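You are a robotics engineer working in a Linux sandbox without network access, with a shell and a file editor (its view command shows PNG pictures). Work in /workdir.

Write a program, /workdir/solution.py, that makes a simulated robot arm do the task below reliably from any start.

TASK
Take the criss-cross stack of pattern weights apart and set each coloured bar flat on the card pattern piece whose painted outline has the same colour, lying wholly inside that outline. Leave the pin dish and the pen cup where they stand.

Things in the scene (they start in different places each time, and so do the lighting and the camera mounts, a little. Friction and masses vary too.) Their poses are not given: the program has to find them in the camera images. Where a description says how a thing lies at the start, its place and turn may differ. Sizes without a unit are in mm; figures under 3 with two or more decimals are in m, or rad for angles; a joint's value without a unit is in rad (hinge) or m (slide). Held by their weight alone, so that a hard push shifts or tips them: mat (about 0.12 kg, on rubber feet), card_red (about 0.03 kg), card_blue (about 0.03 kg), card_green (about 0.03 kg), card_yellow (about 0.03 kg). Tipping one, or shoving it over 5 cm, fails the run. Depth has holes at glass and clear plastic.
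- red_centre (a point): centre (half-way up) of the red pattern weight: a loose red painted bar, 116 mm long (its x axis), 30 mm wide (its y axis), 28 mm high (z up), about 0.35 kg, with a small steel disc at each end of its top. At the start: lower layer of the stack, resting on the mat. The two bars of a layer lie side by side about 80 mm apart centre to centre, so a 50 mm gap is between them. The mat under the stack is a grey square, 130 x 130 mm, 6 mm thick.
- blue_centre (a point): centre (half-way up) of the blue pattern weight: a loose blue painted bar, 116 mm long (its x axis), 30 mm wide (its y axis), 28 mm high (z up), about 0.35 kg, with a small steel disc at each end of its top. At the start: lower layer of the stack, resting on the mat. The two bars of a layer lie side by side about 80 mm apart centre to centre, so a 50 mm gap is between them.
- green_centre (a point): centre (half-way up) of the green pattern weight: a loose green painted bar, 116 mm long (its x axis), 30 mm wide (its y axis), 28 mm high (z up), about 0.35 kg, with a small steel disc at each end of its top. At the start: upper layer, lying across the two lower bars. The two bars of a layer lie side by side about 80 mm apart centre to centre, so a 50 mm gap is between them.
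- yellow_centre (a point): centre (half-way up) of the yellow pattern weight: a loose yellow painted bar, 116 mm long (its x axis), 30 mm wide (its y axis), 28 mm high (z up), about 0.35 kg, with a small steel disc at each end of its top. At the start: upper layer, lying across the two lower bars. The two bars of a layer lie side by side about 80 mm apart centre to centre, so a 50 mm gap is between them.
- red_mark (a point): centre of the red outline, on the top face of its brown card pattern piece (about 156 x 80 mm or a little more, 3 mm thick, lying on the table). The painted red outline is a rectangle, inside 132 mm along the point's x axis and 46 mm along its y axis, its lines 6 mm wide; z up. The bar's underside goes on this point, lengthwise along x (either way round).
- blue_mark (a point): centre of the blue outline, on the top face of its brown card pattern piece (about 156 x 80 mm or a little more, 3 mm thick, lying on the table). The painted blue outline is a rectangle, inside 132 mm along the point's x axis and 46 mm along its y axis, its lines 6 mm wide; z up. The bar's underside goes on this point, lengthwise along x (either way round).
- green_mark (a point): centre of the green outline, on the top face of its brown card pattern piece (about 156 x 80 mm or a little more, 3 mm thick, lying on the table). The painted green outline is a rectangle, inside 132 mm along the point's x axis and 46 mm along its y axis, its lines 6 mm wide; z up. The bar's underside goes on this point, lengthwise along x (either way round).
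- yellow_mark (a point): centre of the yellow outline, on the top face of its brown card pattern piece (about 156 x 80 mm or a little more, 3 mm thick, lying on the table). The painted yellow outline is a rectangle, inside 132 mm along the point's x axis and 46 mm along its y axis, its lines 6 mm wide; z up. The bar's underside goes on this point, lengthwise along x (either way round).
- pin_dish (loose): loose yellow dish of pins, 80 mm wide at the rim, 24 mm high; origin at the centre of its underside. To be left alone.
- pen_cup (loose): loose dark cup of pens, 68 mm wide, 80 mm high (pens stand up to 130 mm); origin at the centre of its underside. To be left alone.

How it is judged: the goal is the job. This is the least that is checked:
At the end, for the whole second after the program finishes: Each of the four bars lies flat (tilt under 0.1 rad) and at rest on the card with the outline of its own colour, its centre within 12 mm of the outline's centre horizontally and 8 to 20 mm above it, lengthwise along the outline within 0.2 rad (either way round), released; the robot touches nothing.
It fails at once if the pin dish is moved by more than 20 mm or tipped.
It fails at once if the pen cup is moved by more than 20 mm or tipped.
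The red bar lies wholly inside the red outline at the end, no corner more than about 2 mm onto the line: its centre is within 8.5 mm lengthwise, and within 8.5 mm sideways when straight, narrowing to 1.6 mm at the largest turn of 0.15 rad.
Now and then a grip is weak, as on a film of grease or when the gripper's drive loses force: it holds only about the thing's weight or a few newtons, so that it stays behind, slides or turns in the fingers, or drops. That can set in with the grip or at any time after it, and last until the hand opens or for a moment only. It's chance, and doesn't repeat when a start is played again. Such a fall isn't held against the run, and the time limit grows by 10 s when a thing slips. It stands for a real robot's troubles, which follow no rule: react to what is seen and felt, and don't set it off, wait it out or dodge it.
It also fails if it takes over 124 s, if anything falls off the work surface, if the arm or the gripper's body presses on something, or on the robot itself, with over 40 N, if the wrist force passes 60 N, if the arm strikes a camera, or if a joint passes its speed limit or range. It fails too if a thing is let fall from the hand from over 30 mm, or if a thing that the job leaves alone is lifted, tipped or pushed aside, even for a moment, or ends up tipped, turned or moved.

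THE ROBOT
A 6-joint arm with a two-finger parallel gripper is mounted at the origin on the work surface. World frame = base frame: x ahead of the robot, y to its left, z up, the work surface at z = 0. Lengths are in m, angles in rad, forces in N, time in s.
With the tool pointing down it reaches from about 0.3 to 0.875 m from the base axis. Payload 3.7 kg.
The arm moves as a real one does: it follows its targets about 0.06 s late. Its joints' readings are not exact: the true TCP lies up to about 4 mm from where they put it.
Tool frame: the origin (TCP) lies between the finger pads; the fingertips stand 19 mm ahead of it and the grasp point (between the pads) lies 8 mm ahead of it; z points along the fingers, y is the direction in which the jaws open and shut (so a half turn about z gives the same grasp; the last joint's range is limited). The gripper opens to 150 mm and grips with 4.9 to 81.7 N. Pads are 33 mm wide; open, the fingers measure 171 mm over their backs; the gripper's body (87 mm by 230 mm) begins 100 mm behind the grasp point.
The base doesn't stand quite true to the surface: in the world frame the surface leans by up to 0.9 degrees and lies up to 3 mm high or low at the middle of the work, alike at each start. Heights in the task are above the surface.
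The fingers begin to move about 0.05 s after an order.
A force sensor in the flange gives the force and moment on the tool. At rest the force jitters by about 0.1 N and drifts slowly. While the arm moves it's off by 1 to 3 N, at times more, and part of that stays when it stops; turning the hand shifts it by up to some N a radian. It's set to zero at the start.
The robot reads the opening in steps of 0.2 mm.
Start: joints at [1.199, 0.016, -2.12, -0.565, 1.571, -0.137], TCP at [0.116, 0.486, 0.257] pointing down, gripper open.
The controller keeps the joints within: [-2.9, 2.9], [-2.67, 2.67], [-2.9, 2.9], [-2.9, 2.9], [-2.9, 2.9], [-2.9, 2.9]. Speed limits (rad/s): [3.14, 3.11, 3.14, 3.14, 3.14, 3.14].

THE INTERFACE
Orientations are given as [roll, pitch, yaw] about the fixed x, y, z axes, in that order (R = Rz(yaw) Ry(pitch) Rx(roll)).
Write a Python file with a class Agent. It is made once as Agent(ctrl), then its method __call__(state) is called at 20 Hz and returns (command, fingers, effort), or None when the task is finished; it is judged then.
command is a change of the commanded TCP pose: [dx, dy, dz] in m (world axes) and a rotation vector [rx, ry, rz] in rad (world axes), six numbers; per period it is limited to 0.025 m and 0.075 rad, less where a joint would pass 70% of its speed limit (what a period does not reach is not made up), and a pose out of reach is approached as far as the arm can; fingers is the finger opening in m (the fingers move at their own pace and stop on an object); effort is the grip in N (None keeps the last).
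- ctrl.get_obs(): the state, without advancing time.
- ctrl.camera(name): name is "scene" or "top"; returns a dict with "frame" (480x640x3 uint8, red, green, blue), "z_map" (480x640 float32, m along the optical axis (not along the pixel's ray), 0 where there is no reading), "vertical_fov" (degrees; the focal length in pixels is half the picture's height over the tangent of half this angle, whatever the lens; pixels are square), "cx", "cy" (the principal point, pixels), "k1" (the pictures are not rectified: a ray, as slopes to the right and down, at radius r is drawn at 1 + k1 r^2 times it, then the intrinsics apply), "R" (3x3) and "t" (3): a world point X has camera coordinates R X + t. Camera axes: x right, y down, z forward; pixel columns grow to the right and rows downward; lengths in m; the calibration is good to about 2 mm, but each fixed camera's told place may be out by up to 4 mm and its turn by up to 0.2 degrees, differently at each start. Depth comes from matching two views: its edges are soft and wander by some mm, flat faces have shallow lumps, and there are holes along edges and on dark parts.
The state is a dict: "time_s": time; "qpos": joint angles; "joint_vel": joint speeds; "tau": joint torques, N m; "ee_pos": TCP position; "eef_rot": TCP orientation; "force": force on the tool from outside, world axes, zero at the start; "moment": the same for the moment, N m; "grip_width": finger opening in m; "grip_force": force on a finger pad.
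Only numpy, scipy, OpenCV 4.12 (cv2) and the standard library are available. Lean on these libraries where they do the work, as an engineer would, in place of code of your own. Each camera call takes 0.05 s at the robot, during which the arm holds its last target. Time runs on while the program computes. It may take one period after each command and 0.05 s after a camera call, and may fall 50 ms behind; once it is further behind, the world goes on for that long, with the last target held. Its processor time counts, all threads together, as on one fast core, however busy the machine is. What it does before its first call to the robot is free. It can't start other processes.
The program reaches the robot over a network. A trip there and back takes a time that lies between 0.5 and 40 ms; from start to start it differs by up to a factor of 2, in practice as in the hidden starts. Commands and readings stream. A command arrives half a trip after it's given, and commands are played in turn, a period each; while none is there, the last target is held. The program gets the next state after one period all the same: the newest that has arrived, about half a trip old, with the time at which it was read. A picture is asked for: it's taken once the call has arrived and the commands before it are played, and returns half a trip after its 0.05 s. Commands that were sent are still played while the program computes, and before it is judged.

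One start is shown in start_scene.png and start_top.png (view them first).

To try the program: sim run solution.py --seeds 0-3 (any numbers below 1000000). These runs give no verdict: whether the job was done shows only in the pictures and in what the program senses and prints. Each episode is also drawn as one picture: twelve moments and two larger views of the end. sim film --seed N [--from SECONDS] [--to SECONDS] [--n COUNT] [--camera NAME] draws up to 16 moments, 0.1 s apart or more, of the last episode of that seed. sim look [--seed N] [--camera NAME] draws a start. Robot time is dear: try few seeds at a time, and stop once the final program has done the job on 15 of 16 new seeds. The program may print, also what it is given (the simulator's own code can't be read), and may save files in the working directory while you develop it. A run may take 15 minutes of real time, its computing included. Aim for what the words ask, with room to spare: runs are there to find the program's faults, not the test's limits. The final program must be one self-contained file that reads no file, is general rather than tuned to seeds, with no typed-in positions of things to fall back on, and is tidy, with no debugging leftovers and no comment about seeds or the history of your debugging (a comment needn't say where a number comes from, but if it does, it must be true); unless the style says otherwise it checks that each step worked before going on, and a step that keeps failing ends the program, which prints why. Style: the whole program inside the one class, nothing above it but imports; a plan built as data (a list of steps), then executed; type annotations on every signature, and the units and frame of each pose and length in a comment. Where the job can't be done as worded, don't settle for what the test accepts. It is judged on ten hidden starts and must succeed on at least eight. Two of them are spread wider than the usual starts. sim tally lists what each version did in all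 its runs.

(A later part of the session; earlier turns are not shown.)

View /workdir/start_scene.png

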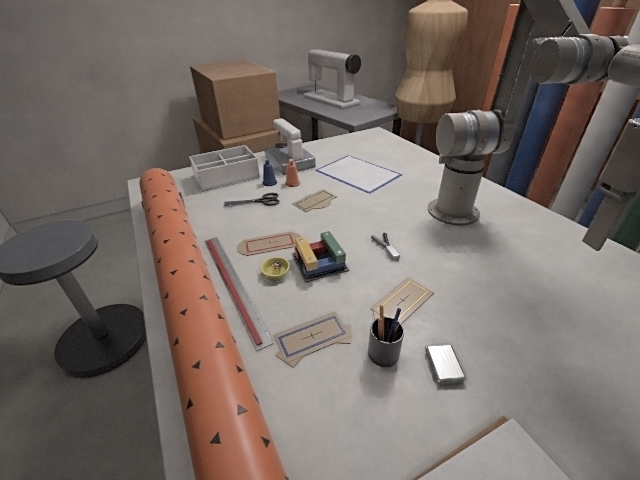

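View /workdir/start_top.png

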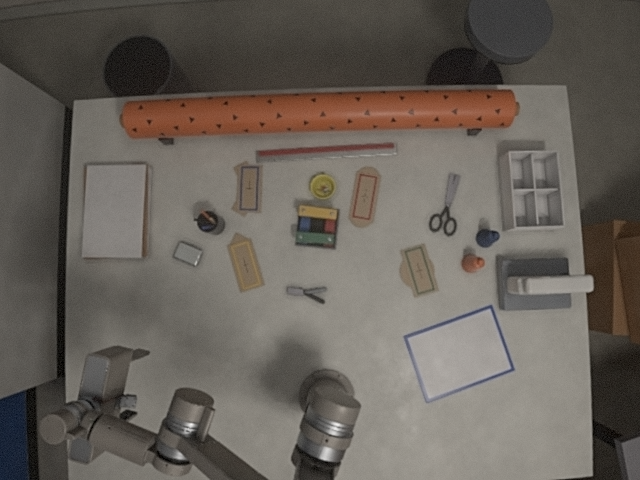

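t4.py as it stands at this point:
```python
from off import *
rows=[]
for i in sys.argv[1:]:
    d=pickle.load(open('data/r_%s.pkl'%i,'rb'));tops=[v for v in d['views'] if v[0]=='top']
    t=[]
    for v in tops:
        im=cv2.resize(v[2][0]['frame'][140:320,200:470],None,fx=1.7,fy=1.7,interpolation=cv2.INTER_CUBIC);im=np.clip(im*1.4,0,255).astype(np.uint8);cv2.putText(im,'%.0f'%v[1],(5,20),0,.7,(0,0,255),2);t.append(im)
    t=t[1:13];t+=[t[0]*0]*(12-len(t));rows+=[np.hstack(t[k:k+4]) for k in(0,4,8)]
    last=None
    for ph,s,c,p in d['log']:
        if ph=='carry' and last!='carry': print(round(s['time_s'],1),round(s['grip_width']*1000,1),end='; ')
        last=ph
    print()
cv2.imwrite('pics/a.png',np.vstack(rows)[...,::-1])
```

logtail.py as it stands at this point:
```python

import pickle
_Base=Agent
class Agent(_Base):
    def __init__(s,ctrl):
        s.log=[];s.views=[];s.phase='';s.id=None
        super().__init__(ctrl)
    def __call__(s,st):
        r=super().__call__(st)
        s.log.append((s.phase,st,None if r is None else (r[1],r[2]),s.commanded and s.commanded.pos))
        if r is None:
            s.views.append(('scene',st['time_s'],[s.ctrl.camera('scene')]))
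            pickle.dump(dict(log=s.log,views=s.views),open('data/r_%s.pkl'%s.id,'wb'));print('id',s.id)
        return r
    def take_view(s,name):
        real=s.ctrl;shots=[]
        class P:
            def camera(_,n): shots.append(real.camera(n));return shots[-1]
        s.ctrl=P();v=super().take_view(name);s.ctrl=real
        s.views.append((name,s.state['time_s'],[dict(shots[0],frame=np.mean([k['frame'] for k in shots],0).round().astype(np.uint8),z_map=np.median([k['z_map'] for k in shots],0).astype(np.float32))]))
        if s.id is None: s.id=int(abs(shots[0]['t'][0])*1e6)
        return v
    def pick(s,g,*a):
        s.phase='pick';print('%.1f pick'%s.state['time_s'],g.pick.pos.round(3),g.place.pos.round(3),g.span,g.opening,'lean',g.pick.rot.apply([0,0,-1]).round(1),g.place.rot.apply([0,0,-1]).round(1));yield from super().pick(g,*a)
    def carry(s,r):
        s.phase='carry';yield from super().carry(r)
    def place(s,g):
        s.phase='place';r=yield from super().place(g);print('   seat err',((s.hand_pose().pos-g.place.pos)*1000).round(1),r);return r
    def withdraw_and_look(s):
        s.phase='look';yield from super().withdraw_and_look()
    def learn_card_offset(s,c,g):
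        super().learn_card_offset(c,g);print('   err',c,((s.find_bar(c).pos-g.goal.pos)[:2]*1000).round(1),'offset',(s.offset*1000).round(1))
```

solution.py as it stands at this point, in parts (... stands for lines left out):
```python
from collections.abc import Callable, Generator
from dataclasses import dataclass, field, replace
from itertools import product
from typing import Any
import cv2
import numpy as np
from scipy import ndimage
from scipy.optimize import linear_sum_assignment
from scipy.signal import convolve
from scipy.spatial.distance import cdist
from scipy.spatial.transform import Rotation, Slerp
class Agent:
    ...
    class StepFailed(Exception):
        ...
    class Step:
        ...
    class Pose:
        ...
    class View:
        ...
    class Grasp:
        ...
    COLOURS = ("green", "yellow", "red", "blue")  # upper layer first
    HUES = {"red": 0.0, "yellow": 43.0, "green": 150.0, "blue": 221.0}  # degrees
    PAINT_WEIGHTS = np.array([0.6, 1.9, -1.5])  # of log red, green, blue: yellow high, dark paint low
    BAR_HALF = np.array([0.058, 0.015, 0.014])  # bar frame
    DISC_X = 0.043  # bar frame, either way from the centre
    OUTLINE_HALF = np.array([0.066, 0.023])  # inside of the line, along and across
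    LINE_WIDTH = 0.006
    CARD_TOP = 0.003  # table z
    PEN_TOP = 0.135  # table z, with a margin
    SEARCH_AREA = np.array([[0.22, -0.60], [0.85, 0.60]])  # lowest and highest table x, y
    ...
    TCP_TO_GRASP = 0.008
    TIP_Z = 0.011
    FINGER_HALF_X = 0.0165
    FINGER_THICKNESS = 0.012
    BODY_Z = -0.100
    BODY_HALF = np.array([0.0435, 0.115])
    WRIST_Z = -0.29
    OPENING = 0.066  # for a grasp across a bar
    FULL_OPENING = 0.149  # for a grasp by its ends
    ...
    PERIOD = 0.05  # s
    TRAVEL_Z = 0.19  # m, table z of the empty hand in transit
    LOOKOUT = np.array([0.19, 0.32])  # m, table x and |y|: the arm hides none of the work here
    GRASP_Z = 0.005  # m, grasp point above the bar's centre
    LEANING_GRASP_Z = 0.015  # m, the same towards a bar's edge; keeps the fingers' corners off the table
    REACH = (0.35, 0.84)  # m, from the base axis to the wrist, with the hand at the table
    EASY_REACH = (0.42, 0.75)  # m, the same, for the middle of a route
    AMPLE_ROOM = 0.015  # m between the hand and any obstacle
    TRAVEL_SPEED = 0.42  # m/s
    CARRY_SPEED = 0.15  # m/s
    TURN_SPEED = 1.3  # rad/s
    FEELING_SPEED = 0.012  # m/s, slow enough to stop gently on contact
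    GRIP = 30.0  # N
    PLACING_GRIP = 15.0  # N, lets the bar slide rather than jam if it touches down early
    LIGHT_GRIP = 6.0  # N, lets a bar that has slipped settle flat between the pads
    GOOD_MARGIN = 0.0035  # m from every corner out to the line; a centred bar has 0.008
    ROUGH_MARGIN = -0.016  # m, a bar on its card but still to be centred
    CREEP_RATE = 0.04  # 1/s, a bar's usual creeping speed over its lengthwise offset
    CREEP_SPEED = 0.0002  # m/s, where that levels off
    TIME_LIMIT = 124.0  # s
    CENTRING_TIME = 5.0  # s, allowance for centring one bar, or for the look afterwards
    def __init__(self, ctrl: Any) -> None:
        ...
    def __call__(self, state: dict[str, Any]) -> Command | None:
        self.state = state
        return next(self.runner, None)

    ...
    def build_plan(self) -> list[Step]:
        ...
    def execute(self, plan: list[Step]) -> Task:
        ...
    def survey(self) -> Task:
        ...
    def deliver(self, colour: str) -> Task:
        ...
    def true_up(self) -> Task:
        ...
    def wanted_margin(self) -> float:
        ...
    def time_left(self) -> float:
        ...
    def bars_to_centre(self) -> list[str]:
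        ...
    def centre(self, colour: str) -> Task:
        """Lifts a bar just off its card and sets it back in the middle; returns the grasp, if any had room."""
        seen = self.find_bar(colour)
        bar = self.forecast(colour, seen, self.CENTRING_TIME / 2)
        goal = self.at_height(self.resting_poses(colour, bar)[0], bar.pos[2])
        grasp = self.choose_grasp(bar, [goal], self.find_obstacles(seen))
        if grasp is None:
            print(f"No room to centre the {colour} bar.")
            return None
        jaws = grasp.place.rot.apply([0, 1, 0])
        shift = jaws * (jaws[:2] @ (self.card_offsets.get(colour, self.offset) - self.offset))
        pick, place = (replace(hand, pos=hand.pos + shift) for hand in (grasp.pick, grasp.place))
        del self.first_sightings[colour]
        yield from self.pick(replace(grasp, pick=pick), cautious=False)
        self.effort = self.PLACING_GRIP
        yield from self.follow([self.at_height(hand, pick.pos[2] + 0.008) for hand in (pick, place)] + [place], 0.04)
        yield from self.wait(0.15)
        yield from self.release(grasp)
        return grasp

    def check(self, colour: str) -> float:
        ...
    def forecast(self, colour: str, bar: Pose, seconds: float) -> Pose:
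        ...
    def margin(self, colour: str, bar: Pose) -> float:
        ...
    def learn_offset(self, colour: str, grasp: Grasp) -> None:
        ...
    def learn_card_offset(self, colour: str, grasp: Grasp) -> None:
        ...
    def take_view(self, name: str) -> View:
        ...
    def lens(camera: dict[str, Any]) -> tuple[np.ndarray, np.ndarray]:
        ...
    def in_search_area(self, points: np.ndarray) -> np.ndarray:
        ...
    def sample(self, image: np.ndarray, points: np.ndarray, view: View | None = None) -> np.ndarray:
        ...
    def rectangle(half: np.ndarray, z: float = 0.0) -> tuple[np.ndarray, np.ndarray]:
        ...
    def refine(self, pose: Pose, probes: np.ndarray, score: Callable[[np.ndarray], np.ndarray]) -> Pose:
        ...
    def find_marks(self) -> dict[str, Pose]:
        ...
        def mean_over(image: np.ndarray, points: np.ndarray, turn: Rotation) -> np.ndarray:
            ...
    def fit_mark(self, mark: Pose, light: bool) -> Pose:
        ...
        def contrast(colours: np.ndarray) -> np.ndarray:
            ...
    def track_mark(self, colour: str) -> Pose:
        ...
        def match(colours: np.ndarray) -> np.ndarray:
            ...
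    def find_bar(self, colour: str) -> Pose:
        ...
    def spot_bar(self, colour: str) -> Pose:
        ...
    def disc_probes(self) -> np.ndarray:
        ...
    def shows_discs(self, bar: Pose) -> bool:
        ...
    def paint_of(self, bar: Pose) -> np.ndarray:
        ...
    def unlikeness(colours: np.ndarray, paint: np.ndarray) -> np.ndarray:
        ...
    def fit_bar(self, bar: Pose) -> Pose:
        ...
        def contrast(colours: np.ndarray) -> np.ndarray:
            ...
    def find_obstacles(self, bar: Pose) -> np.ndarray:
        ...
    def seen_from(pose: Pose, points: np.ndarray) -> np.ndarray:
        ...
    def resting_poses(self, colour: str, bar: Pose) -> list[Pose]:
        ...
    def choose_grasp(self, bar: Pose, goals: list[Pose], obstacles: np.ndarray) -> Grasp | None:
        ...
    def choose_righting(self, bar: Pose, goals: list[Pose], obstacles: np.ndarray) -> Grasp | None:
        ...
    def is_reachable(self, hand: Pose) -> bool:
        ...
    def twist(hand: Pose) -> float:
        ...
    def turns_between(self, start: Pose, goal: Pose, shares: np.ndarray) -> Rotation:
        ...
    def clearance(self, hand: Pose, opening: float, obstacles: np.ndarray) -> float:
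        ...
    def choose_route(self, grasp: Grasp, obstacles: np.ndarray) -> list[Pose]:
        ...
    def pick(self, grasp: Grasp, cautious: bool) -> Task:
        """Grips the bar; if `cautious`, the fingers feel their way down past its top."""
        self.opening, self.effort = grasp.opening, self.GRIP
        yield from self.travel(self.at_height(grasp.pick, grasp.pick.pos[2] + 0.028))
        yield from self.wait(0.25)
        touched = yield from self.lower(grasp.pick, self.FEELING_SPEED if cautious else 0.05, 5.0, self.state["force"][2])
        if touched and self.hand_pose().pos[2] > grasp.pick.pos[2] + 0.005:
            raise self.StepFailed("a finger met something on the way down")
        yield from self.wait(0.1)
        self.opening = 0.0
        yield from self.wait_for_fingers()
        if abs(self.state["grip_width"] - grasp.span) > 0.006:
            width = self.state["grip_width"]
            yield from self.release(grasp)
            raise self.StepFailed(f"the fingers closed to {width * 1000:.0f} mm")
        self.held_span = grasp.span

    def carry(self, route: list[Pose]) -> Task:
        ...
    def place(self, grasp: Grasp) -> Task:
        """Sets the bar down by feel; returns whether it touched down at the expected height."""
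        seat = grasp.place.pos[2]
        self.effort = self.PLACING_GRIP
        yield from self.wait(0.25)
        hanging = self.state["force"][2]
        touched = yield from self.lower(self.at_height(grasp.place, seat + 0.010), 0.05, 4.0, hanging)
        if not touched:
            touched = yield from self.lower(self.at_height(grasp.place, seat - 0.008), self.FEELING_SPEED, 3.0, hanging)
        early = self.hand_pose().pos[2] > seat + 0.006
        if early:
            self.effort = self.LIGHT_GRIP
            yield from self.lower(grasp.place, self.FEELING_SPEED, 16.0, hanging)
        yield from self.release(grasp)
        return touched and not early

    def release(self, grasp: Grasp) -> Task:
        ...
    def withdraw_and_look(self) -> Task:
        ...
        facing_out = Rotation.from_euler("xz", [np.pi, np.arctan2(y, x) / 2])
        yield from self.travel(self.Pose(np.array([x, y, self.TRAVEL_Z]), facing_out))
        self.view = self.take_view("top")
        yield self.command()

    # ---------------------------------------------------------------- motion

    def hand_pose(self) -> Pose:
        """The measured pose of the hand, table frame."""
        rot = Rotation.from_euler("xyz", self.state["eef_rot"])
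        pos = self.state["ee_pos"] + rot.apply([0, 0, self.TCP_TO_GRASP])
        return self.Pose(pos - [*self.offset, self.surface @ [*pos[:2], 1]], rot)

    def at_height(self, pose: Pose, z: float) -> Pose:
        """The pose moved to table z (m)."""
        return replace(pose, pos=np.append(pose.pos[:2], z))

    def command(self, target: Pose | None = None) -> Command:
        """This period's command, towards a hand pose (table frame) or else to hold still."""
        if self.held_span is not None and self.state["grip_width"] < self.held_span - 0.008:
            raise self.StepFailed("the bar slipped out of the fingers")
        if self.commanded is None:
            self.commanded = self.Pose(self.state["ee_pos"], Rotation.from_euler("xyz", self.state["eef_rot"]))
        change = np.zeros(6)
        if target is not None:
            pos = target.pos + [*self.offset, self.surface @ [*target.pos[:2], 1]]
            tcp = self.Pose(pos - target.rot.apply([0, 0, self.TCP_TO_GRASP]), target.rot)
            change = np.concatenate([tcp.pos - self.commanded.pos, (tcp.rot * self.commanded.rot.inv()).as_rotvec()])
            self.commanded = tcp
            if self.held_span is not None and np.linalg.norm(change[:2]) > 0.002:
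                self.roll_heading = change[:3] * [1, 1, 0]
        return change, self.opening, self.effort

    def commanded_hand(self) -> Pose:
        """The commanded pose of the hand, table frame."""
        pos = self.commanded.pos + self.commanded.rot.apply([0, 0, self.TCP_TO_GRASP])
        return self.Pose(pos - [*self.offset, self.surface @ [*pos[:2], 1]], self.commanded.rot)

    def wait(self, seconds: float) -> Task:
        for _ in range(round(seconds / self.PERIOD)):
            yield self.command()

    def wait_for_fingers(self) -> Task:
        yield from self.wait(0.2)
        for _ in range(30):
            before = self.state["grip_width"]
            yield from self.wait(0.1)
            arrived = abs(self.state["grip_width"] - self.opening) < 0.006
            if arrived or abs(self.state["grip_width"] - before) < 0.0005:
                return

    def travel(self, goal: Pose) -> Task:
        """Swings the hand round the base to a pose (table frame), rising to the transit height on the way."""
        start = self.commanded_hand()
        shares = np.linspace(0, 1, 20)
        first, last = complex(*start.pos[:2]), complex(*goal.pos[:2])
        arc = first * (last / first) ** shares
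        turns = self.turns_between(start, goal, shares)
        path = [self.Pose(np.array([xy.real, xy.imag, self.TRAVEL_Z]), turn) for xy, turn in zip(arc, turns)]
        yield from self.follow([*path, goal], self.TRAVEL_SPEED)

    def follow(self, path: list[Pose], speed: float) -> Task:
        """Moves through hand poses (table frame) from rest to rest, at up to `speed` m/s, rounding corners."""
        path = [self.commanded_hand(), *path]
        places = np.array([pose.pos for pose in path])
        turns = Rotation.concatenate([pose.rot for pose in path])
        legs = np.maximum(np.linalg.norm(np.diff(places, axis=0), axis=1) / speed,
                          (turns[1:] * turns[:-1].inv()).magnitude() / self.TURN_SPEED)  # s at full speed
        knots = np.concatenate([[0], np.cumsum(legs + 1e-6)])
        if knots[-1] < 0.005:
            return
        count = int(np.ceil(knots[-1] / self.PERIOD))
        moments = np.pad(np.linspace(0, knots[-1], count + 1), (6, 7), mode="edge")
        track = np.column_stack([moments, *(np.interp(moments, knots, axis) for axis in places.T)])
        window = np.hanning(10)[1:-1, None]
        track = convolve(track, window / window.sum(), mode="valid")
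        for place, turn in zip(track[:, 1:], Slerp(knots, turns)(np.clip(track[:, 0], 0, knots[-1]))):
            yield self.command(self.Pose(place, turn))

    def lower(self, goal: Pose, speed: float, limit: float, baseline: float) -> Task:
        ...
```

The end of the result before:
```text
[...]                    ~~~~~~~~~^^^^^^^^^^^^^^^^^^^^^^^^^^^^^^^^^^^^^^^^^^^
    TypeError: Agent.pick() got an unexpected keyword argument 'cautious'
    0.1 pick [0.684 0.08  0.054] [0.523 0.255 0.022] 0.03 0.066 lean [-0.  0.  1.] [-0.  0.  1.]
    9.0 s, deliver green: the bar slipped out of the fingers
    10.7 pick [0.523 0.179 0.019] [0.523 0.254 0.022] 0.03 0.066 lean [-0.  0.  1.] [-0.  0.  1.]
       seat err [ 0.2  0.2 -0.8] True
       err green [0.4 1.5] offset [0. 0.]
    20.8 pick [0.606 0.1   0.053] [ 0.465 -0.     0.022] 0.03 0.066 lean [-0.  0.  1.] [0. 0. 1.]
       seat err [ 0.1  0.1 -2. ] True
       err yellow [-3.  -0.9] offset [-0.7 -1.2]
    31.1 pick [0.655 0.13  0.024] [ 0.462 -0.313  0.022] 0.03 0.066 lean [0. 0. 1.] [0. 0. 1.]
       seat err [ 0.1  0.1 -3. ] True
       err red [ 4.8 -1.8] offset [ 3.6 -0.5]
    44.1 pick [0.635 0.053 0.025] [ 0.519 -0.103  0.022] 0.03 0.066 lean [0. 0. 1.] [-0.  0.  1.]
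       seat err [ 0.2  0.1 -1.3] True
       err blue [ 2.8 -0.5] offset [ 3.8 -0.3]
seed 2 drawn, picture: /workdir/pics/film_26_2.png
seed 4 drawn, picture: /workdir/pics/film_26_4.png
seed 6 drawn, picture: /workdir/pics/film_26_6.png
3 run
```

```bash
cd /workdir; python3 - <<'E'
s=open('solution.py').read()
def rep(a,b):
    global s
    assert a in s,a
    s=s.replace(a,b)
def cut(a,b,new):
    global s
    i=s.index(a);j=s.index(b,i);s=s[:i]+new+s[j:]
rep('''0.028))
        yield from self.wait(0.25)
''','''0.028))
        yield from self.settle()
''')
cut('        seat = grasp.place.pos[2]','        yield from self.release(grasp)\n        return touched','''        outwards = grasp.place.pos * [1, 1, 0] / np.linalg.norm(grasp.place.pos[:2])
        seat = replace(grasp.place, pos=grasp.place.pos - self.FLEX * outwards)  # table frame
        height = seat.pos[2]
        self.effort = self.PLACING_GRIP
        yield from self.settle()
        hanging = self.state["force"][2]
        touched = yield from self.lower(self.at_height(seat, height + 0.010), 0.05, 4.0, hanging)
        if not touched:
            touched = yield from self.lower(self.at_height(seat, height - 0.008), self.FEELING_SPEED, 3.0, hanging)
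        early = self.hand_pose().pos[2] > height + 0.006
        if early:
            self.effort = self.LIGHT_GRIP
            yield from self.lower(seat, self.FEELING_SPEED, 16.0, hanging)
''')
rep("    AMPLE_ROOM =","    FLEX = 0.0015  # m, that the arm gives outwards when it touches a bar down\n    AMPLE_ROOM =")
rep("    def wait_for_fingers",'''    def settle(self) -> Task:
        """Lets the arm come to rest, and makes up whatever its speed limits cut from the last move."""
        goal = self.commanded_hand()
        for _ in range(3):
            for _ in range(2):
                yield from self.wait(0.25)
                hand = self.hand_pose()
                if np.linalg.norm(hand.pos - goal.pos) < 0.002 and hand.rot.approx_equal(goal.rot, atol=0.008):
                    return
            self.commanded = self.measured_tcp()
            yield from self.follow([goal], self.CARRY_SPEED)
        raise self.StepFailed("the arm does not reach its target")

    def wait_for_fingers''')
cut("    def hand_pose","    def at_height",'''    def measured_tcp(self) -> Pose:
        """The measured pose of the TCP, world frame."""
        return self.Pose(np.array(self.state["ee_pos"]), Rotation.from_euler("xyz", self.state["eef_rot"]))

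    def hand_at(self, tcp: Pose) -> Pose:
        """The hand's pose (table frame) for a pose of the TCP (world frame)."""
        pos = tcp.pos + tcp.rot.apply([0, 0, self.TCP_TO_GRASP])
        return self.Pose(pos - [*self.offset, self.surface @ [*(pos[:2] - self.offset), 1]], tcp.rot)

    def hand_pose(self) -> Pose:
        """The measured pose of the hand, table frame."""
        return self.hand_at(self.measured_tcp())

''')
cut("    def commanded_hand","    def wait(","")
s=s.replace("self.commanded_hand()","self.hand_at(self.commanded)")
cut("        if self.commanded is None:","        change = np.zeros(6)","")
rep("        self.state = state\n","        self.state = state\n        self.commanded = self.commanded or self.measured_tcp()\n")
open('solution.py','w').write(s)
E
sed -i 's/def pick(s,g,\*a)/def pick(s,g,*a,**k)/; s/pick(g,\*a)/pick(g,*a,**k)/' logtail.py
cat solution.py logtail.py droptail.py > dbg.py; sim run dbg.py --seeds 2,10,11
```

```text
seed 2: ran (84.9 s, 1.7 s of it while the program computed)
  peaks (forces smoothed over 0.04 s; joint_speed as a share of its limit): {'wrist_N': 11.53, 'joint_speed': 0.7}
  printed:
    0.0 pick [ 0.458 -0.153  0.054] [0.583 0.232 0.022] 0.03 0.066 lean [-0.  0.  1.] [-0.  0.  1.]
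       seat err [-1.1 -0.4 -0.1] True
       err green [-3.3  2.5] offset [0. 0.]
    15.3 pick [ 0.53  -0.184  0.053] [0.543 0.094 0.022] 0.03 0.066 lean [-0.  0.  1.] [0. 0. 1.]
    20.8 s, deliver yellow: the bar slipped out of the fingers
    22.8 pick [0.499 0.025 0.027] [0.541 0.098 0.028] 0.116 0.149 lean [-0.3  0.7  0.7] [-0.1 -0.7  0.7]
       seat err [-0.6 -0.1 -5.3] True
    40.7 pick [ 0.513 -0.132  0.025] [ 0.595 -0.056  0.022] 0.03 0.066 lean [0. 0. 1.] [0. 0. 1.]
       seat err [-0.8 -0.2 -1.2] True
       err red [-0.8  1.9] offset [ 1.2 -2.7]
    50.4 pick [ 0.479 -0.204  0.025] [0.396 0.312 0.022] 0.116 0.149 lean [-0.  0.  1.] [-0.  0.  1.]
       seat err [-0.6 -1.2 -1.7] True
       err blue [ 3.8 -7. ] offset [ 0.1 -3.4]
    62.6 pick [0.4   0.305 0.021] [0.396 0.312 0.021] 0.03 0.066 lean [0. 0. 1.] [0. 0. 1.]
    67.9 pick [0.569 0.233 0.023] [0.583 0.232 0.023] 0.03 0.066 lean [-0.  0.  1.] [-0.  0.  1.]
    72.4 pick [0.547 0.108 0.022] [0.531 0.11  0.022] 0.03 0.066 lean [0. 0. 1.] [0. 0. 1.]
    76.9 pick [ 0.59  -0.052  0.02 ] [ 0.595 -0.056  0.02 ] 0.03 0.066 lean [0. 0. 1.] [0. 0. 1.]
       err blue [-2.5 -0.1] offset [-4.7 -2.8]
       err green [-2.7 -1.4] offset [-4.7 -2.8]
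       err yellow [0.5 0. ] offset [-4.7 -2.8]
       err red [-0.8  0.4] offset [-4.7 -2.8]
    Margins to the lines in mm: green 5.1, yellow 7.2, red 7.4, blue 5.9
    Done after 83.4 s.
    id 30153
seed 10: ran (104.8 s, 1.6 s of it while the program computed)
  peaks (forces smoothed over 0.04 s; joint_speed as a share of its limit): {'wrist_N': 13.66, 'joint_speed': 0.64}
  printed:
    0.0 pick [0.414 0.291 0.054] [0.626 0.279 0.022] 0.116 0.149 lean [0. 0. 1.] [0. 0. 1.]
       seat err [-0.9 -0.4  3.9] True
       err green [-3.7 -1.2] offset [0. 0.]
    13.3 pick [0.337 0.301 0.054] [ 0.488 -0.174  0.022] 0.116 0.149 lean [0. 0. 1.] [0. 0. 1.]
    19.3 s, deliver yellow: the bar slipped out of the fingers
    21.0 pick [0.568 0.065 0.024] [ 0.491 -0.184  0.028] 0.116 0.149 lean [ 0.6 -0.4  0.7] [ 0.2 -0.7  0.7]
       seat err [-1.1  0.5  7.1] False
    33.9 s, deliver yellow: the bar does not lie flat on its card with its discs up
    34.1 pick [ 0.492 -0.18   0.023] [ 0.488 -0.174  0.022] 0.03 0.066 lean [ 0. -0.  1.] [-0.  0.  1.]
       seat err [-1.2  0.6  0.3] True
    46.8 s, deliver yellow: the bar does not lie flat on its card with its discs up
    47.1 pick [ 0.493 -0.181  0.029] [ 0.491 -0.184  0.028] 0.116 0.149 lean [ 0.2 -0.7  0.7] [ 0.2 -0.7  0.7]
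       seat err [-1.2  0.6  1.4] True
    60.7 pick [0.381 0.339 0.025] [ 0.539 -0.282  0.022] 0.03 0.058 lean [0. 0. 1.] [-0.  0.  1.]
       seat err [-1.1  0.8  0.7] True
       err red [-0.7 -2.2] offset [ 4.6 -3.3]
    74.5 pick [0.37  0.259 0.026] [ 0.577 -0.063  0.022] 0.03 0.066 lean [0. 0. 1.] [0. 0. 1.]
       seat err [-1.3  0.3  1.1] True
       err blue [-1.1  0.6] offset [ 3.7 -1.7]
    85.9 pick [ 0.536 -0.284  0.021] [ 0.539 -0.282  0.021] 0.03 0.066 lean [-0.  0.  1.] [-0.  0.  1.]
    90.3 pick [ 0.497 -0.174  0.021] [ 0.488 -0.174  0.021] 0.03 0.066 lean [-0.  0.  1.] [-0.  0.  1.]
    94.8 pick [0.608 0.272 0.022] [0.626 0.279 0.022] 0.116 0.149 lean [-0. -0.  1.] [-0. -0.  1.]
       err red [ 1.1 -0.2] offset [ 3.7 -1.9]
       err yellow [-1.2 -0.5] offset [ 3.7 -1.9]
       err green [1.2 0.3] offset [ 3.7 -1.9]
    Margins to the lines in mm: green 6.4, yellow 6.3, red 7.0, blue 5.3
    Done after 103.4 s.
    id 38777
seed 11: ran (83.53 s, 1.57 s of it while the program computed)
  peaks (forces smoothed over 0.04 s; joint_speed as a share of its limit): {'wrist_N': 5.97, 'joint_speed': 0.59}
  printed:
    0.0 pick [ 0.433 -0.354  0.052] [ 0.543 -0.189  0.022] 0.03 0.066 lean [-0.  0.  1.] [-0.  0.  1.]
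       seat err [-1.3  0.6 -1.3] True
       err green [-8.7  1.1] offset [0. 0.]
    15.2 pick [ 0.356 -0.336  0.052] [0.553 0.012 0.022] 0.116 0.149 lean [0. 0. 1.] [0. 0. 1.]
       seat err [-1.4  0.1 -0.2] True
       err yellow [-1.8  2.2] offset [ 8.1 -1.8]
    26.5 pick [ 0.405 -0.307  0.025] [0.434 0.323 0.022] 0.03 0.066 lean [0. 0. 1.] [0. 0. 1.]
    32.4 s, deliver red: the bar slipped out of the fingers
    34.2 pick [ 0.421 -0.142  0.019] [0.434 0.323 0.022] 0.03 0.066 lean [0. 0. 1.] [0. 0. 1.]
       seat err [-1.  -0.8  0. ] True
       err red [-5.  -2.9] offset [ 8.1 -3. ]
    47.4 pick [ 0.389 -0.384  0.025] [0.613 0.134 0.022] 0.03 0.066 lean [0. 0. 1.] [-0.  0.  1.]
       seat err [-1.2 -0.2  0. ] True
       err blue [-3.9  0.2] offset [ 8.4 -1.3]
    61.4 pick [0.428 0.323 0.021] [0.434 0.323 0.021] 0.03 0.066 lean [0. 0. 1.] [0. 0. 1.]
    65.8 pick [0.608 0.133 0.022] [0.613 0.134 0.022] 0.03 0.066 lean [-0.  0.  1.] [-0.  0.  1.]
    71.2 pick [0.557 0.014 0.022] [0.553 0.012 0.022] 0.03 0.066 lean [-0.  0.  1.] [-0.  0.  1.]
    75.4 pick [ 0.529 -0.19   0.021] [ 0.543 -0.189  0.021] 0.03 0.066 lean [-0.  0.  1.] [-0.  0.  1.]
       err red [2.9 1. ] offset [ 8.5 -0.9]
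       err blue [-0.4  0.3] offset [ 8.5 -0.9]
       err yellow [ 3.3 -1.1] offset [ 8.5 -0.9]
       err green [-0.1 -0.7] offset [ 8.5 -0.9]
    Margins to the lines in mm: green 6.6, yellow 4.0, red 4.7, blue 6.9
    Done after 82.0 s.
    id 2810
seed 2 drawn, picture: /workdir/pics/film_29_2.png
seed 10 drawn, picture: /workdir/pics/film_29_10.png
seed 11 drawn, picture: /workdir/pics/film_29_11.png
3 run
```

```bash
cd /workdir; python3 t4.py 30153 38777; python3 - <<'E'
import pickle,numpy as np
from scipy.spatial.transform import Rotation as R
for f,ts in(('30153',[(27.5,29.6),(35.5,39.2)]),('38777',[(25.5,27.3),(30,32.5)])):
  d=pickle.load(open('/workdir/data/r_%s.pkl'%f,'rb'));print(f)
  for i,(ph,s,c,p) in enumerate(d['log']):
    if any(a<s['time_s']<b for a,b in ts) and i%2==0: print(ph,round(s['time_s'],2),(s['ee_pos']*1000).round(1),s['force'].round(1),round(s['grip_width']*1000,1),round(s['grip_force'],1))
  q=np.array([s['qpos'] for _,s,_,_ in d['log']]);print(q.min(0).round(2),q.max(0).round(2))
E
```

View /workdir/pics/a.png

```text
7.2 29.9; 19.1 29.9; 29.0 115.9; 44.4 29.9; 53.8 115.9; 
6.2 115.9; 16.0 116.5; 26.1 115.7; 39.8 28.0; 52.9 115.9; 64.7 29.9; 78.4 29.9; 
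30153
pick 27.51 [497.7  27.3  45.5] [-0.5  1.9  0.7] 149.1 0.0
pick 27.61 [497.7  27.3  44.3] [-0.4  1.4  0.4] 149.1 0.0
pick 27.71 [497.7  27.3  43.1] [0.2 2.1 0.8] 149.1 0.0
pick 27.81 [497.7  27.3  41.9] [0.  1.4 0.5] 149.1 0.0
pick 27.91 [497.7  27.3  40.7] [-0.2  1.9  1.2] 149.1 0.0
pick 28.01 [497.7  27.3  39.5] [0.4 2.  0.5] 149.1 0.0
pick 28.11 [497.7  27.3  38.3] [-0.1  2.1  0.8] 149.1 0.0
pick 28.21 [497.7  27.3  37.1] [0.1 1.8 0.7] 149.1 0.0
pick 28.31 [497.7  27.3  35.9] [-0.4  1.7  0.5] 149.1 0.0
pick 28.41 [497.7  27.3  34.7] [0.  2.  0.8] 149.1 0.0
pick 28.51 [497.8  27.3  33.5] [0.3 1.6 0.2] 149.1 0.0
pick 28.61 [497.6  27.3  32.6] [0.3 1.9 0.2] 149.1 0.0
pick 28.71 [497.6  27.3  32.6] [0.1 1.4 0.6] 146.9 0.0
pick 28.81 [497.6  27.3  32.6] [0.3 1.7 0.7] 132.6 0.0
pick 28.91 [497.7  27.3  32.7] [3.3 3.4 0.7] 115.9 28.6
carry 29.01 [497.7  27.3  32.7] [-0.1  1.6  0.2] 115.9 30.0
carry 29.11 [497.7  27.3  32.7] [-0.   1.2 -1.1] 115.9 30.0
carry 29.21 [497.7  27.6  33.6] [-0.3  1.  -3.6] 115.9 30.0
carry 29.31 [497.3  27.5  39.4] [-0.2  1.9 -5.1] 115.9 30.0
carry 29.41 [497.4  27.5  50.6] [-0.2  1.6 -4.1] 115.9 30.0
carry 29.51 [497.8  27.6  63.6] [ 0.5  2.4 -3.1] 115.9 30.0
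place 35.51 [540.4  90.  116.4] [-0.5 -0.4 -3.9] 115.9 15.0
place 35.61 [540.4  90.  111.4] [-0.  -0.8 -3.5] 115.9 15.0
place 35.71 [540.4  90.  106.4] [-0.  -0.4 -4. ] 115.9 15.0
place 35.81 [540.4  90.  101.4] [ 0.4 -0.9 -3. ] 115.9 15.0
place 35.91 [540.4  90.   96.4] [ 0.2 -0.1 -4. ] 115.9 15.0
place 36.01 [540.4  90.   91.4] [ 0.3 -0.3 -3.2] 115.9 15.0
place 36.11 [540.4  90.   86.4] [-0.7  0.5 -4.1] 115.9 15.0
place 36.21 [540.4  90.   81.4] [ 0.4 -0.3 -3.8] 115.9 15.0
place 36.31 [540.4  90.   76.4] [-0.2 -0.1 -3.7] 115.9 15.0
place 36.41 [540.4  90.   71.4] [-0.3 -1.1 -4.3] 115.9 15.0
place 36.51 [540.4  90.   66.4] [-0.4 -0.7 -3.6] 115.9 15.0
place 36.61 [540.4  90.   61.4] [ 0.1 -0.8 -3.9] 115.9 15.0
place 36.71 [540.2  90.   56.3] [ 0.2 -0.6 -3.4] 115.9 15.0
place 36.81 [539.9  90.1  51.2] [ 0.2 -0.3 -3.5] 115.9 15.0
place 36.91 [539.7  90.2  46.1] [ 0.1 -1.2 -4.1] 115.9 15.0
place 37.01 [539.5  90.2  43.6] [-0.1 -0.2 -3.9] 115.9 15.0
place 37.11 [540.2  90.   43.6] [ 0.4 -0.5 -3.6] 115.9 15.0
place 37.21 [540.5  89.9  42.8] [-0.2 -0.5 -4. ] 115.9 15.0
place 37.31 [540.4  89.9  41.5] [ 0.2 -0.1 -3.5] 115.9 15.0
place 37.41 [540.4  90.   40.1] [-0.4 -0.1 -3.5] 115.9 15.0
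place 37.51 [540.4  90.   38.8] [-0.  -0.4 -3.6] 115.9 15.0
place 37.61 [540.4  90.   37.6] [ 0.2 -0.7 -3.3] 115.9 15.0
place 37.71 [540.4  90.   36.4] [ 0.1 -0.6 -3.4] 115.9 15.0
place 37.81 [540.4  89.9  35.2] [ 0.3 -0.5 -3.7] 115.9 15.0
place 37.91 [540.4  90.   34. ] [-0.3 -0.5 -3. ] 115.9 15.0
place 38.01 [540.4  90.   32.8] [-0.  -0.7 -3. ] 115.9 15.0
place 38.11 [540.4  90.   31.6] [ 0.2 -1.3 -3.7] 115.9 15.0
place 38.21 [540.4  90.   30.4] [-0.2 -0.4 -3.9] 115.9 15.0
place 38.31 [540.6  90.2  29.6] [-1.1 -1.2  0.8] 115.9 17.0
place 38.41 [540.9  90.4  29.5] [-1.6 -1.   2.9] 115.9 18.0
place 38.51 [541.2  90.2  29.8] [ 0.8 -0.5  2. ] 124.3 1.4
place 38.61 [541.2  90.1  29.8] [ 1.3 -0.5  3.1] 140.8 1.7
look 38.71 [541.   90.1  29.7] [ 1.1 -0.6  3.4] 148.0 2.0
look 38.81 [540.2  89.8  30.3] [ 0.7 -0.3 -2.5] 148.9 0.0
look 38.91 [538.3  90.3  40.6] [-0.3 -0.8 -3.8] 149.1 0.0
look 39.01 [537.5  90.6  69.3] [-0.1 -0.5 -2.2] 149.1 0.0
look 39.11 [538.   90.5 111.2] [ 0.5 -1.5 -2.9] 149.1 0.0
[-1.24 -0.22 -2.73 -1.97  0.79 -1.76] [ 1.2   0.98 -1.91 -0.31  2.35  0.81]
38777
pick 25.57 [577.5  58.8  30.6] [3.1 2.3 0.6] 149.1 0.0
pick 25.67 [577.4  58.9  29.8] [2.8 2.1 0.5] 149.1 0.0
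pick 25.77 [577.4  58.9  29.8] [2.9 2.1 0.9] 146.9 0.0
pick 25.87 [577.4  58.9  29.8] [2.8 2.1 0.8] 132.6 0.0
pick 25.97 [577.4  58.8  29.8] [ 3.7  5.4 -0.2] 115.9 28.5
carry 26.07 [577.3  58.8  29.8] [3.  2.5 0.6] 115.7 30.0
carry 26.17 [577.3  58.8  29.8] [3.2 2.4 0.9] 115.7 30.0
carry 26.27 [577.   58.8  30.2] [ 3.   2.  -3.7] 115.7 30.0
carry 26.37 [575.8  59.   34.9] [ 2.6  2.  -4.6] 115.7 30.0
carry 26.47 [576.6  58.9  45.1] [ 2.2  1.8 -3.9] 115.7 30.0
carry 26.57 [577.9  58.7  56.6] [ 3.9  1.6 -3.5] 115.7 30.0
carry 26.67 [578.4  58.6  64.5] [ 3.3  2.2 -3. ] 115.7 30.0
carry 26.77 [578.2  58.7  67.1] [ 2.9  2.1 -2.5] 115.7 30.0
carry 26.87 [577.9  58.7  67. ] [ 2.8  2.4 -3.9] 115.7 30.0
carry 26.97 [576.9  56.7  65.9] [ 2.2  2.5 -4.1] 115.7 30.0
carry 27.07 [575.2  50.9  65.3] [ 3.1  2.  -3.4] 115.7 30.0
carry 27.17 [572.5  42.3  65.9] [ 3.7  3.9 -2. ] 115.7 30.0
carry 27.27 [568.9  32.8  66.8] [ 3.   3.7 -4.7] 115.7 30.0
place 30.07 [ 496.2 -191.5   51.9] [-0.1 -1.  -3. ] 115.9 15.0
place 30.17 [ 496.2 -191.6   46.7] [ 0.2 -0.8 -3.6] 115.9 15.0
place 30.27 [ 495.8 -191.2   44.4] [-0.5 -0.5 -3.4] 115.9 15.0
place 30.37 [ 496.4 -191.7   43.9] [ 0.1 -0.4 -3.1] 115.9 15.0
place 30.47 [ 496.6 -191.9   43. ] [-0.7 -0.3 -3. ] 115.9 15.0
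place 30.57 [ 496.7 -191.9   42.5] [-2.5 -0.3 15.8] 115.9 15.0
place 30.67 [ 496.7 -191.9   42.4] [-1.   0.1  3.9] 116.1 6.0
place 30.77 [ 496.6 -191.8   42.4] [-1.1 -0.4  1.2] 124.3 0.0
place 30.87 [ 496.7 -191.8   42.4] [-0.5 -0.4  0.9] 140.8 0.0
look 30.97 [ 496.7 -191.8   42.4] [-0.7 -0.3  1.3] 148.0 0.0
look 31.07 [ 495.8 -191.2   43.2] [-0.2 -0.  -0.9] 148.9 0.0
look 31.17 [ 493.8 -189.7   54.4] [ 0.1  0.9 -3.6] 149.1 0.0
look 31.27 [ 493.7 -189.5   84. ] [ 0.  -1.1 -1.3] 149.1 0.0
look 31.37 [ 495.  -190.7  125.8] [2.1 2.5 0.2] 149.1 0.0
look 31.47 [ 495.4 -193.   166. ] [-0.1  1.1  2. ] 149.1 0.0
look 31.57 [ 493.6 -200.6  191.6] [ 2.2 -1.4  1.6] 149.1 0.0
look 31.67 [ 478.8 -210.   199.3] [0.7 2.3 2. ] 149.1 0.0
look 31.77 [ 460.  -220.5  199.1] [-1.   0.7  1.2] 149.1 0.0
look 31.87 [ 443.6 -231.9  198.9] [ 1.1  0.7 -0.2] 149.1 0.0
look 31.97 [ 427.8 -242.6  199.2] [1.2 0.4 1.1] 149.1 0.0
look 32.07 [ 412.  -252.4  199.6] [ 0.4  0.2 -0.7] 149.1 0.0
look 32.17 [ 396.2 -261.3  199.9] [0.3 1.4 0.9] 149.1 0.0
look 32.27 [ 380.4 -269.5  200.2] [ 0.9  0.5 -0.9] 149.1 0.0
look 32.37 [ 364.6 -277.1  200.4] [ 0.9  0.5 -0.6] 149.1 0.0
look 32.47 [ 349.  -284.   200.6] [1.7 1.5 0.4] 149.1 0.0
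[-1.21 -0.2  -2.55 -1.56  1.48 -2.73] [ 1.2   0.84 -1.24  0.4   2.03  2.2 ]
```

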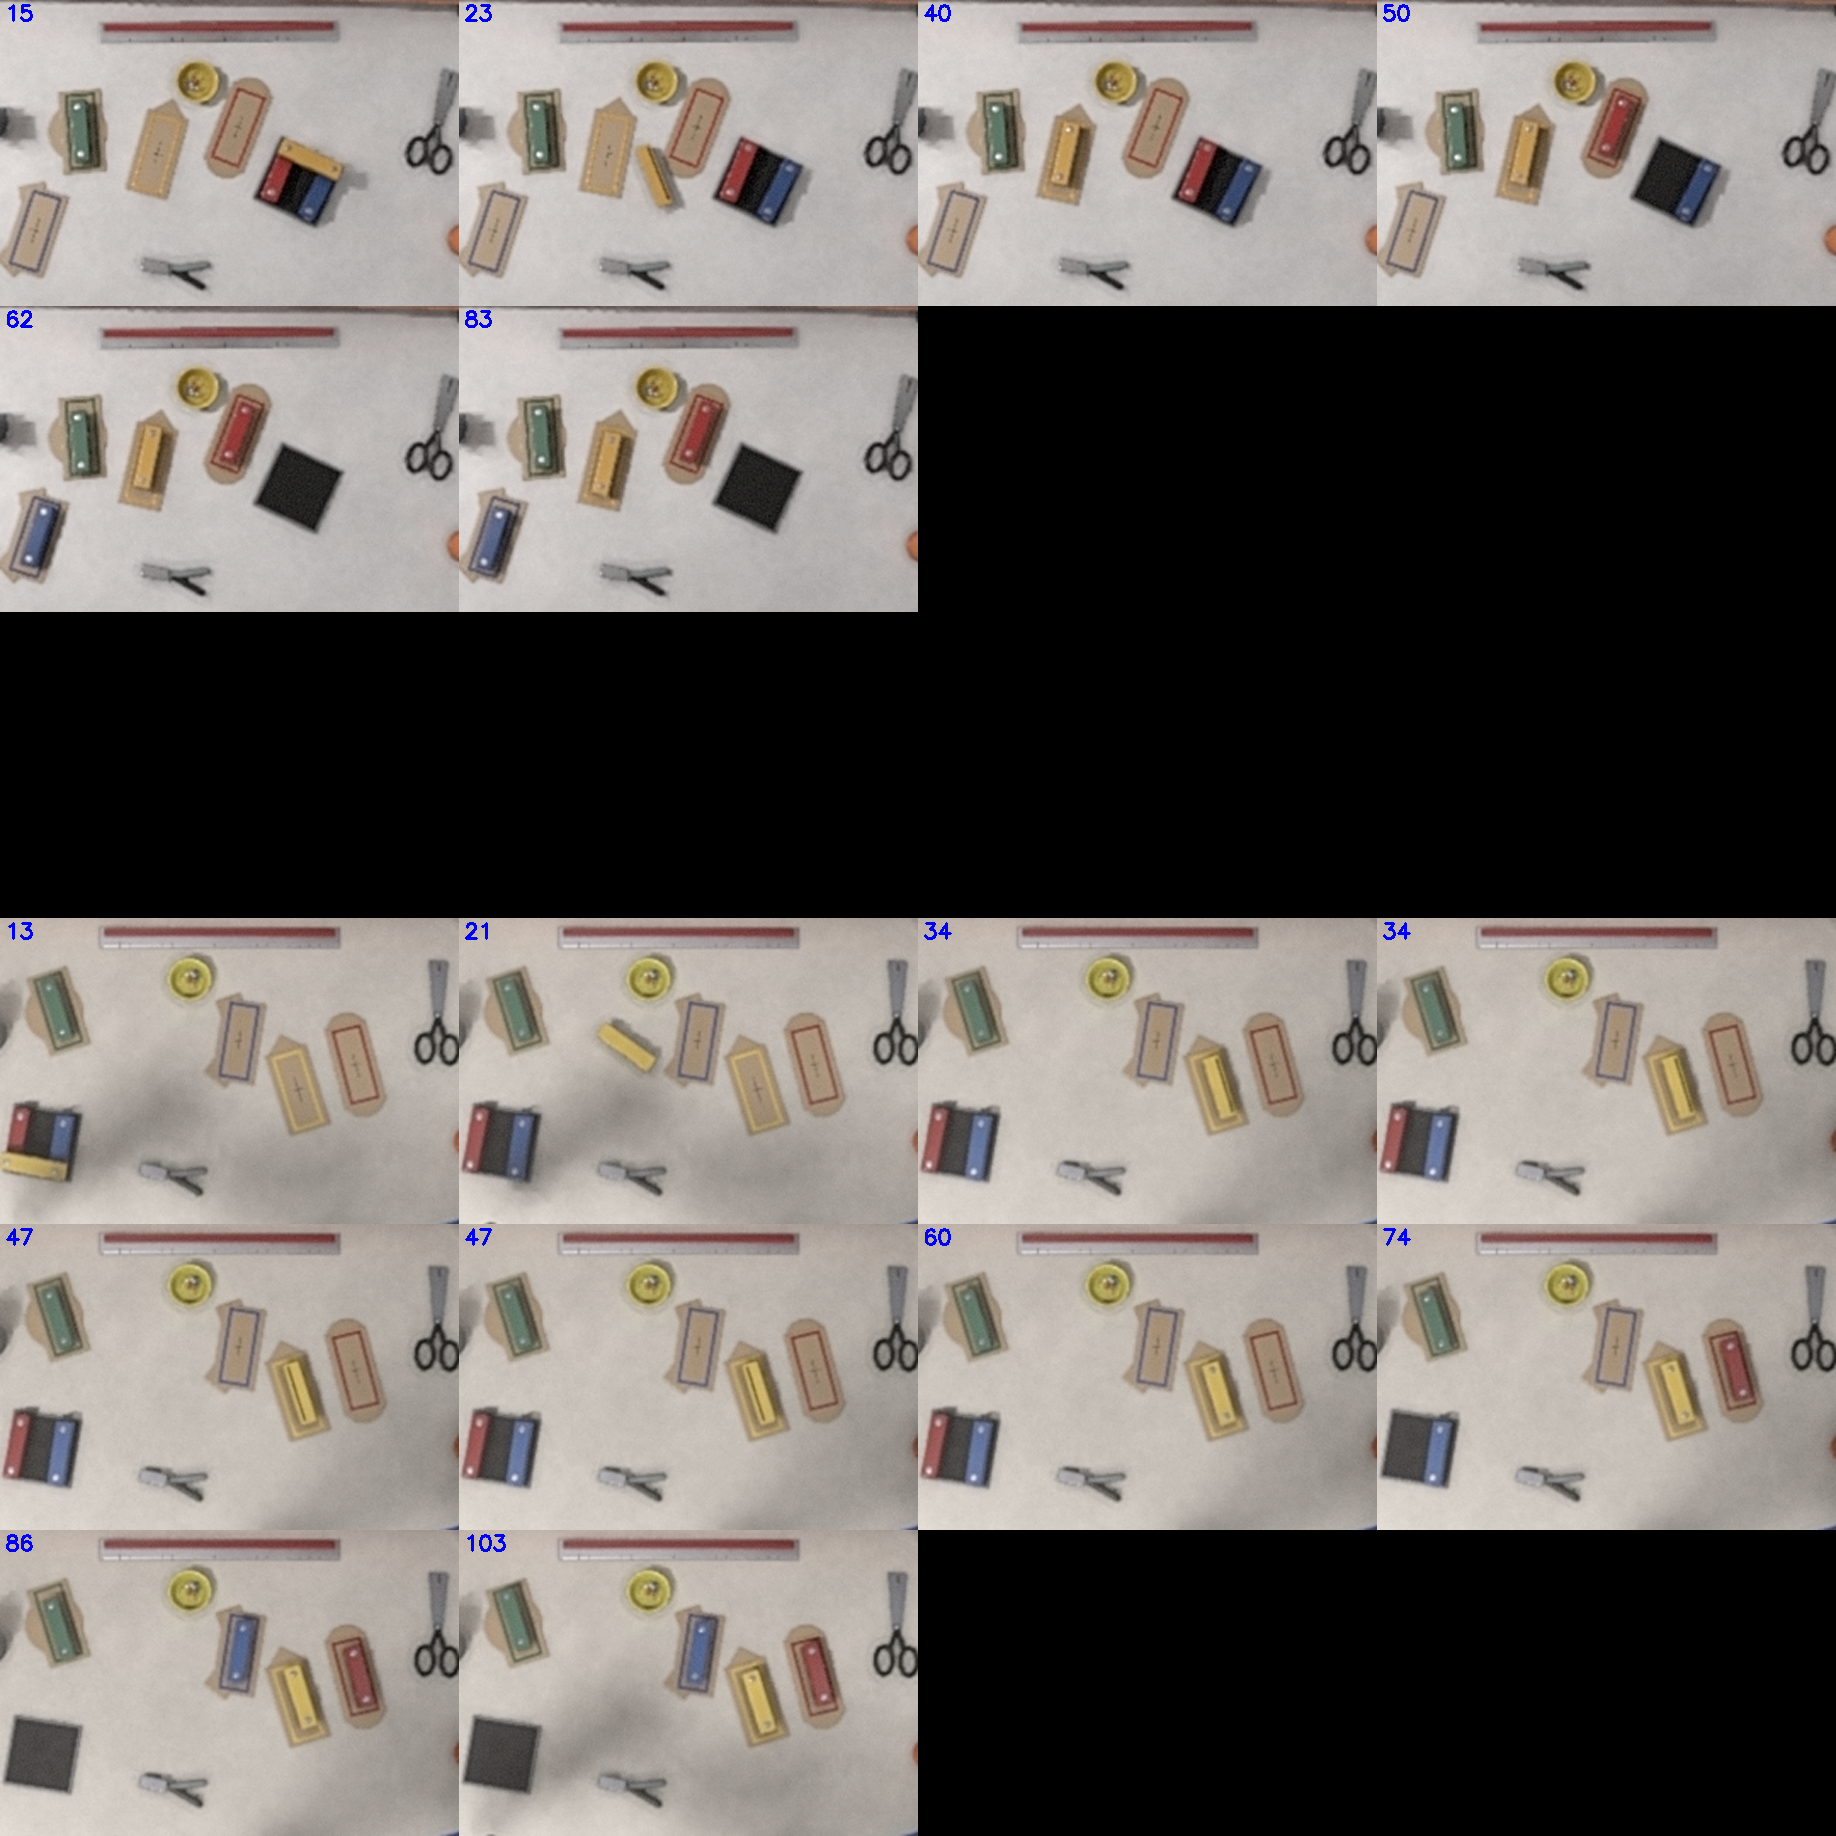

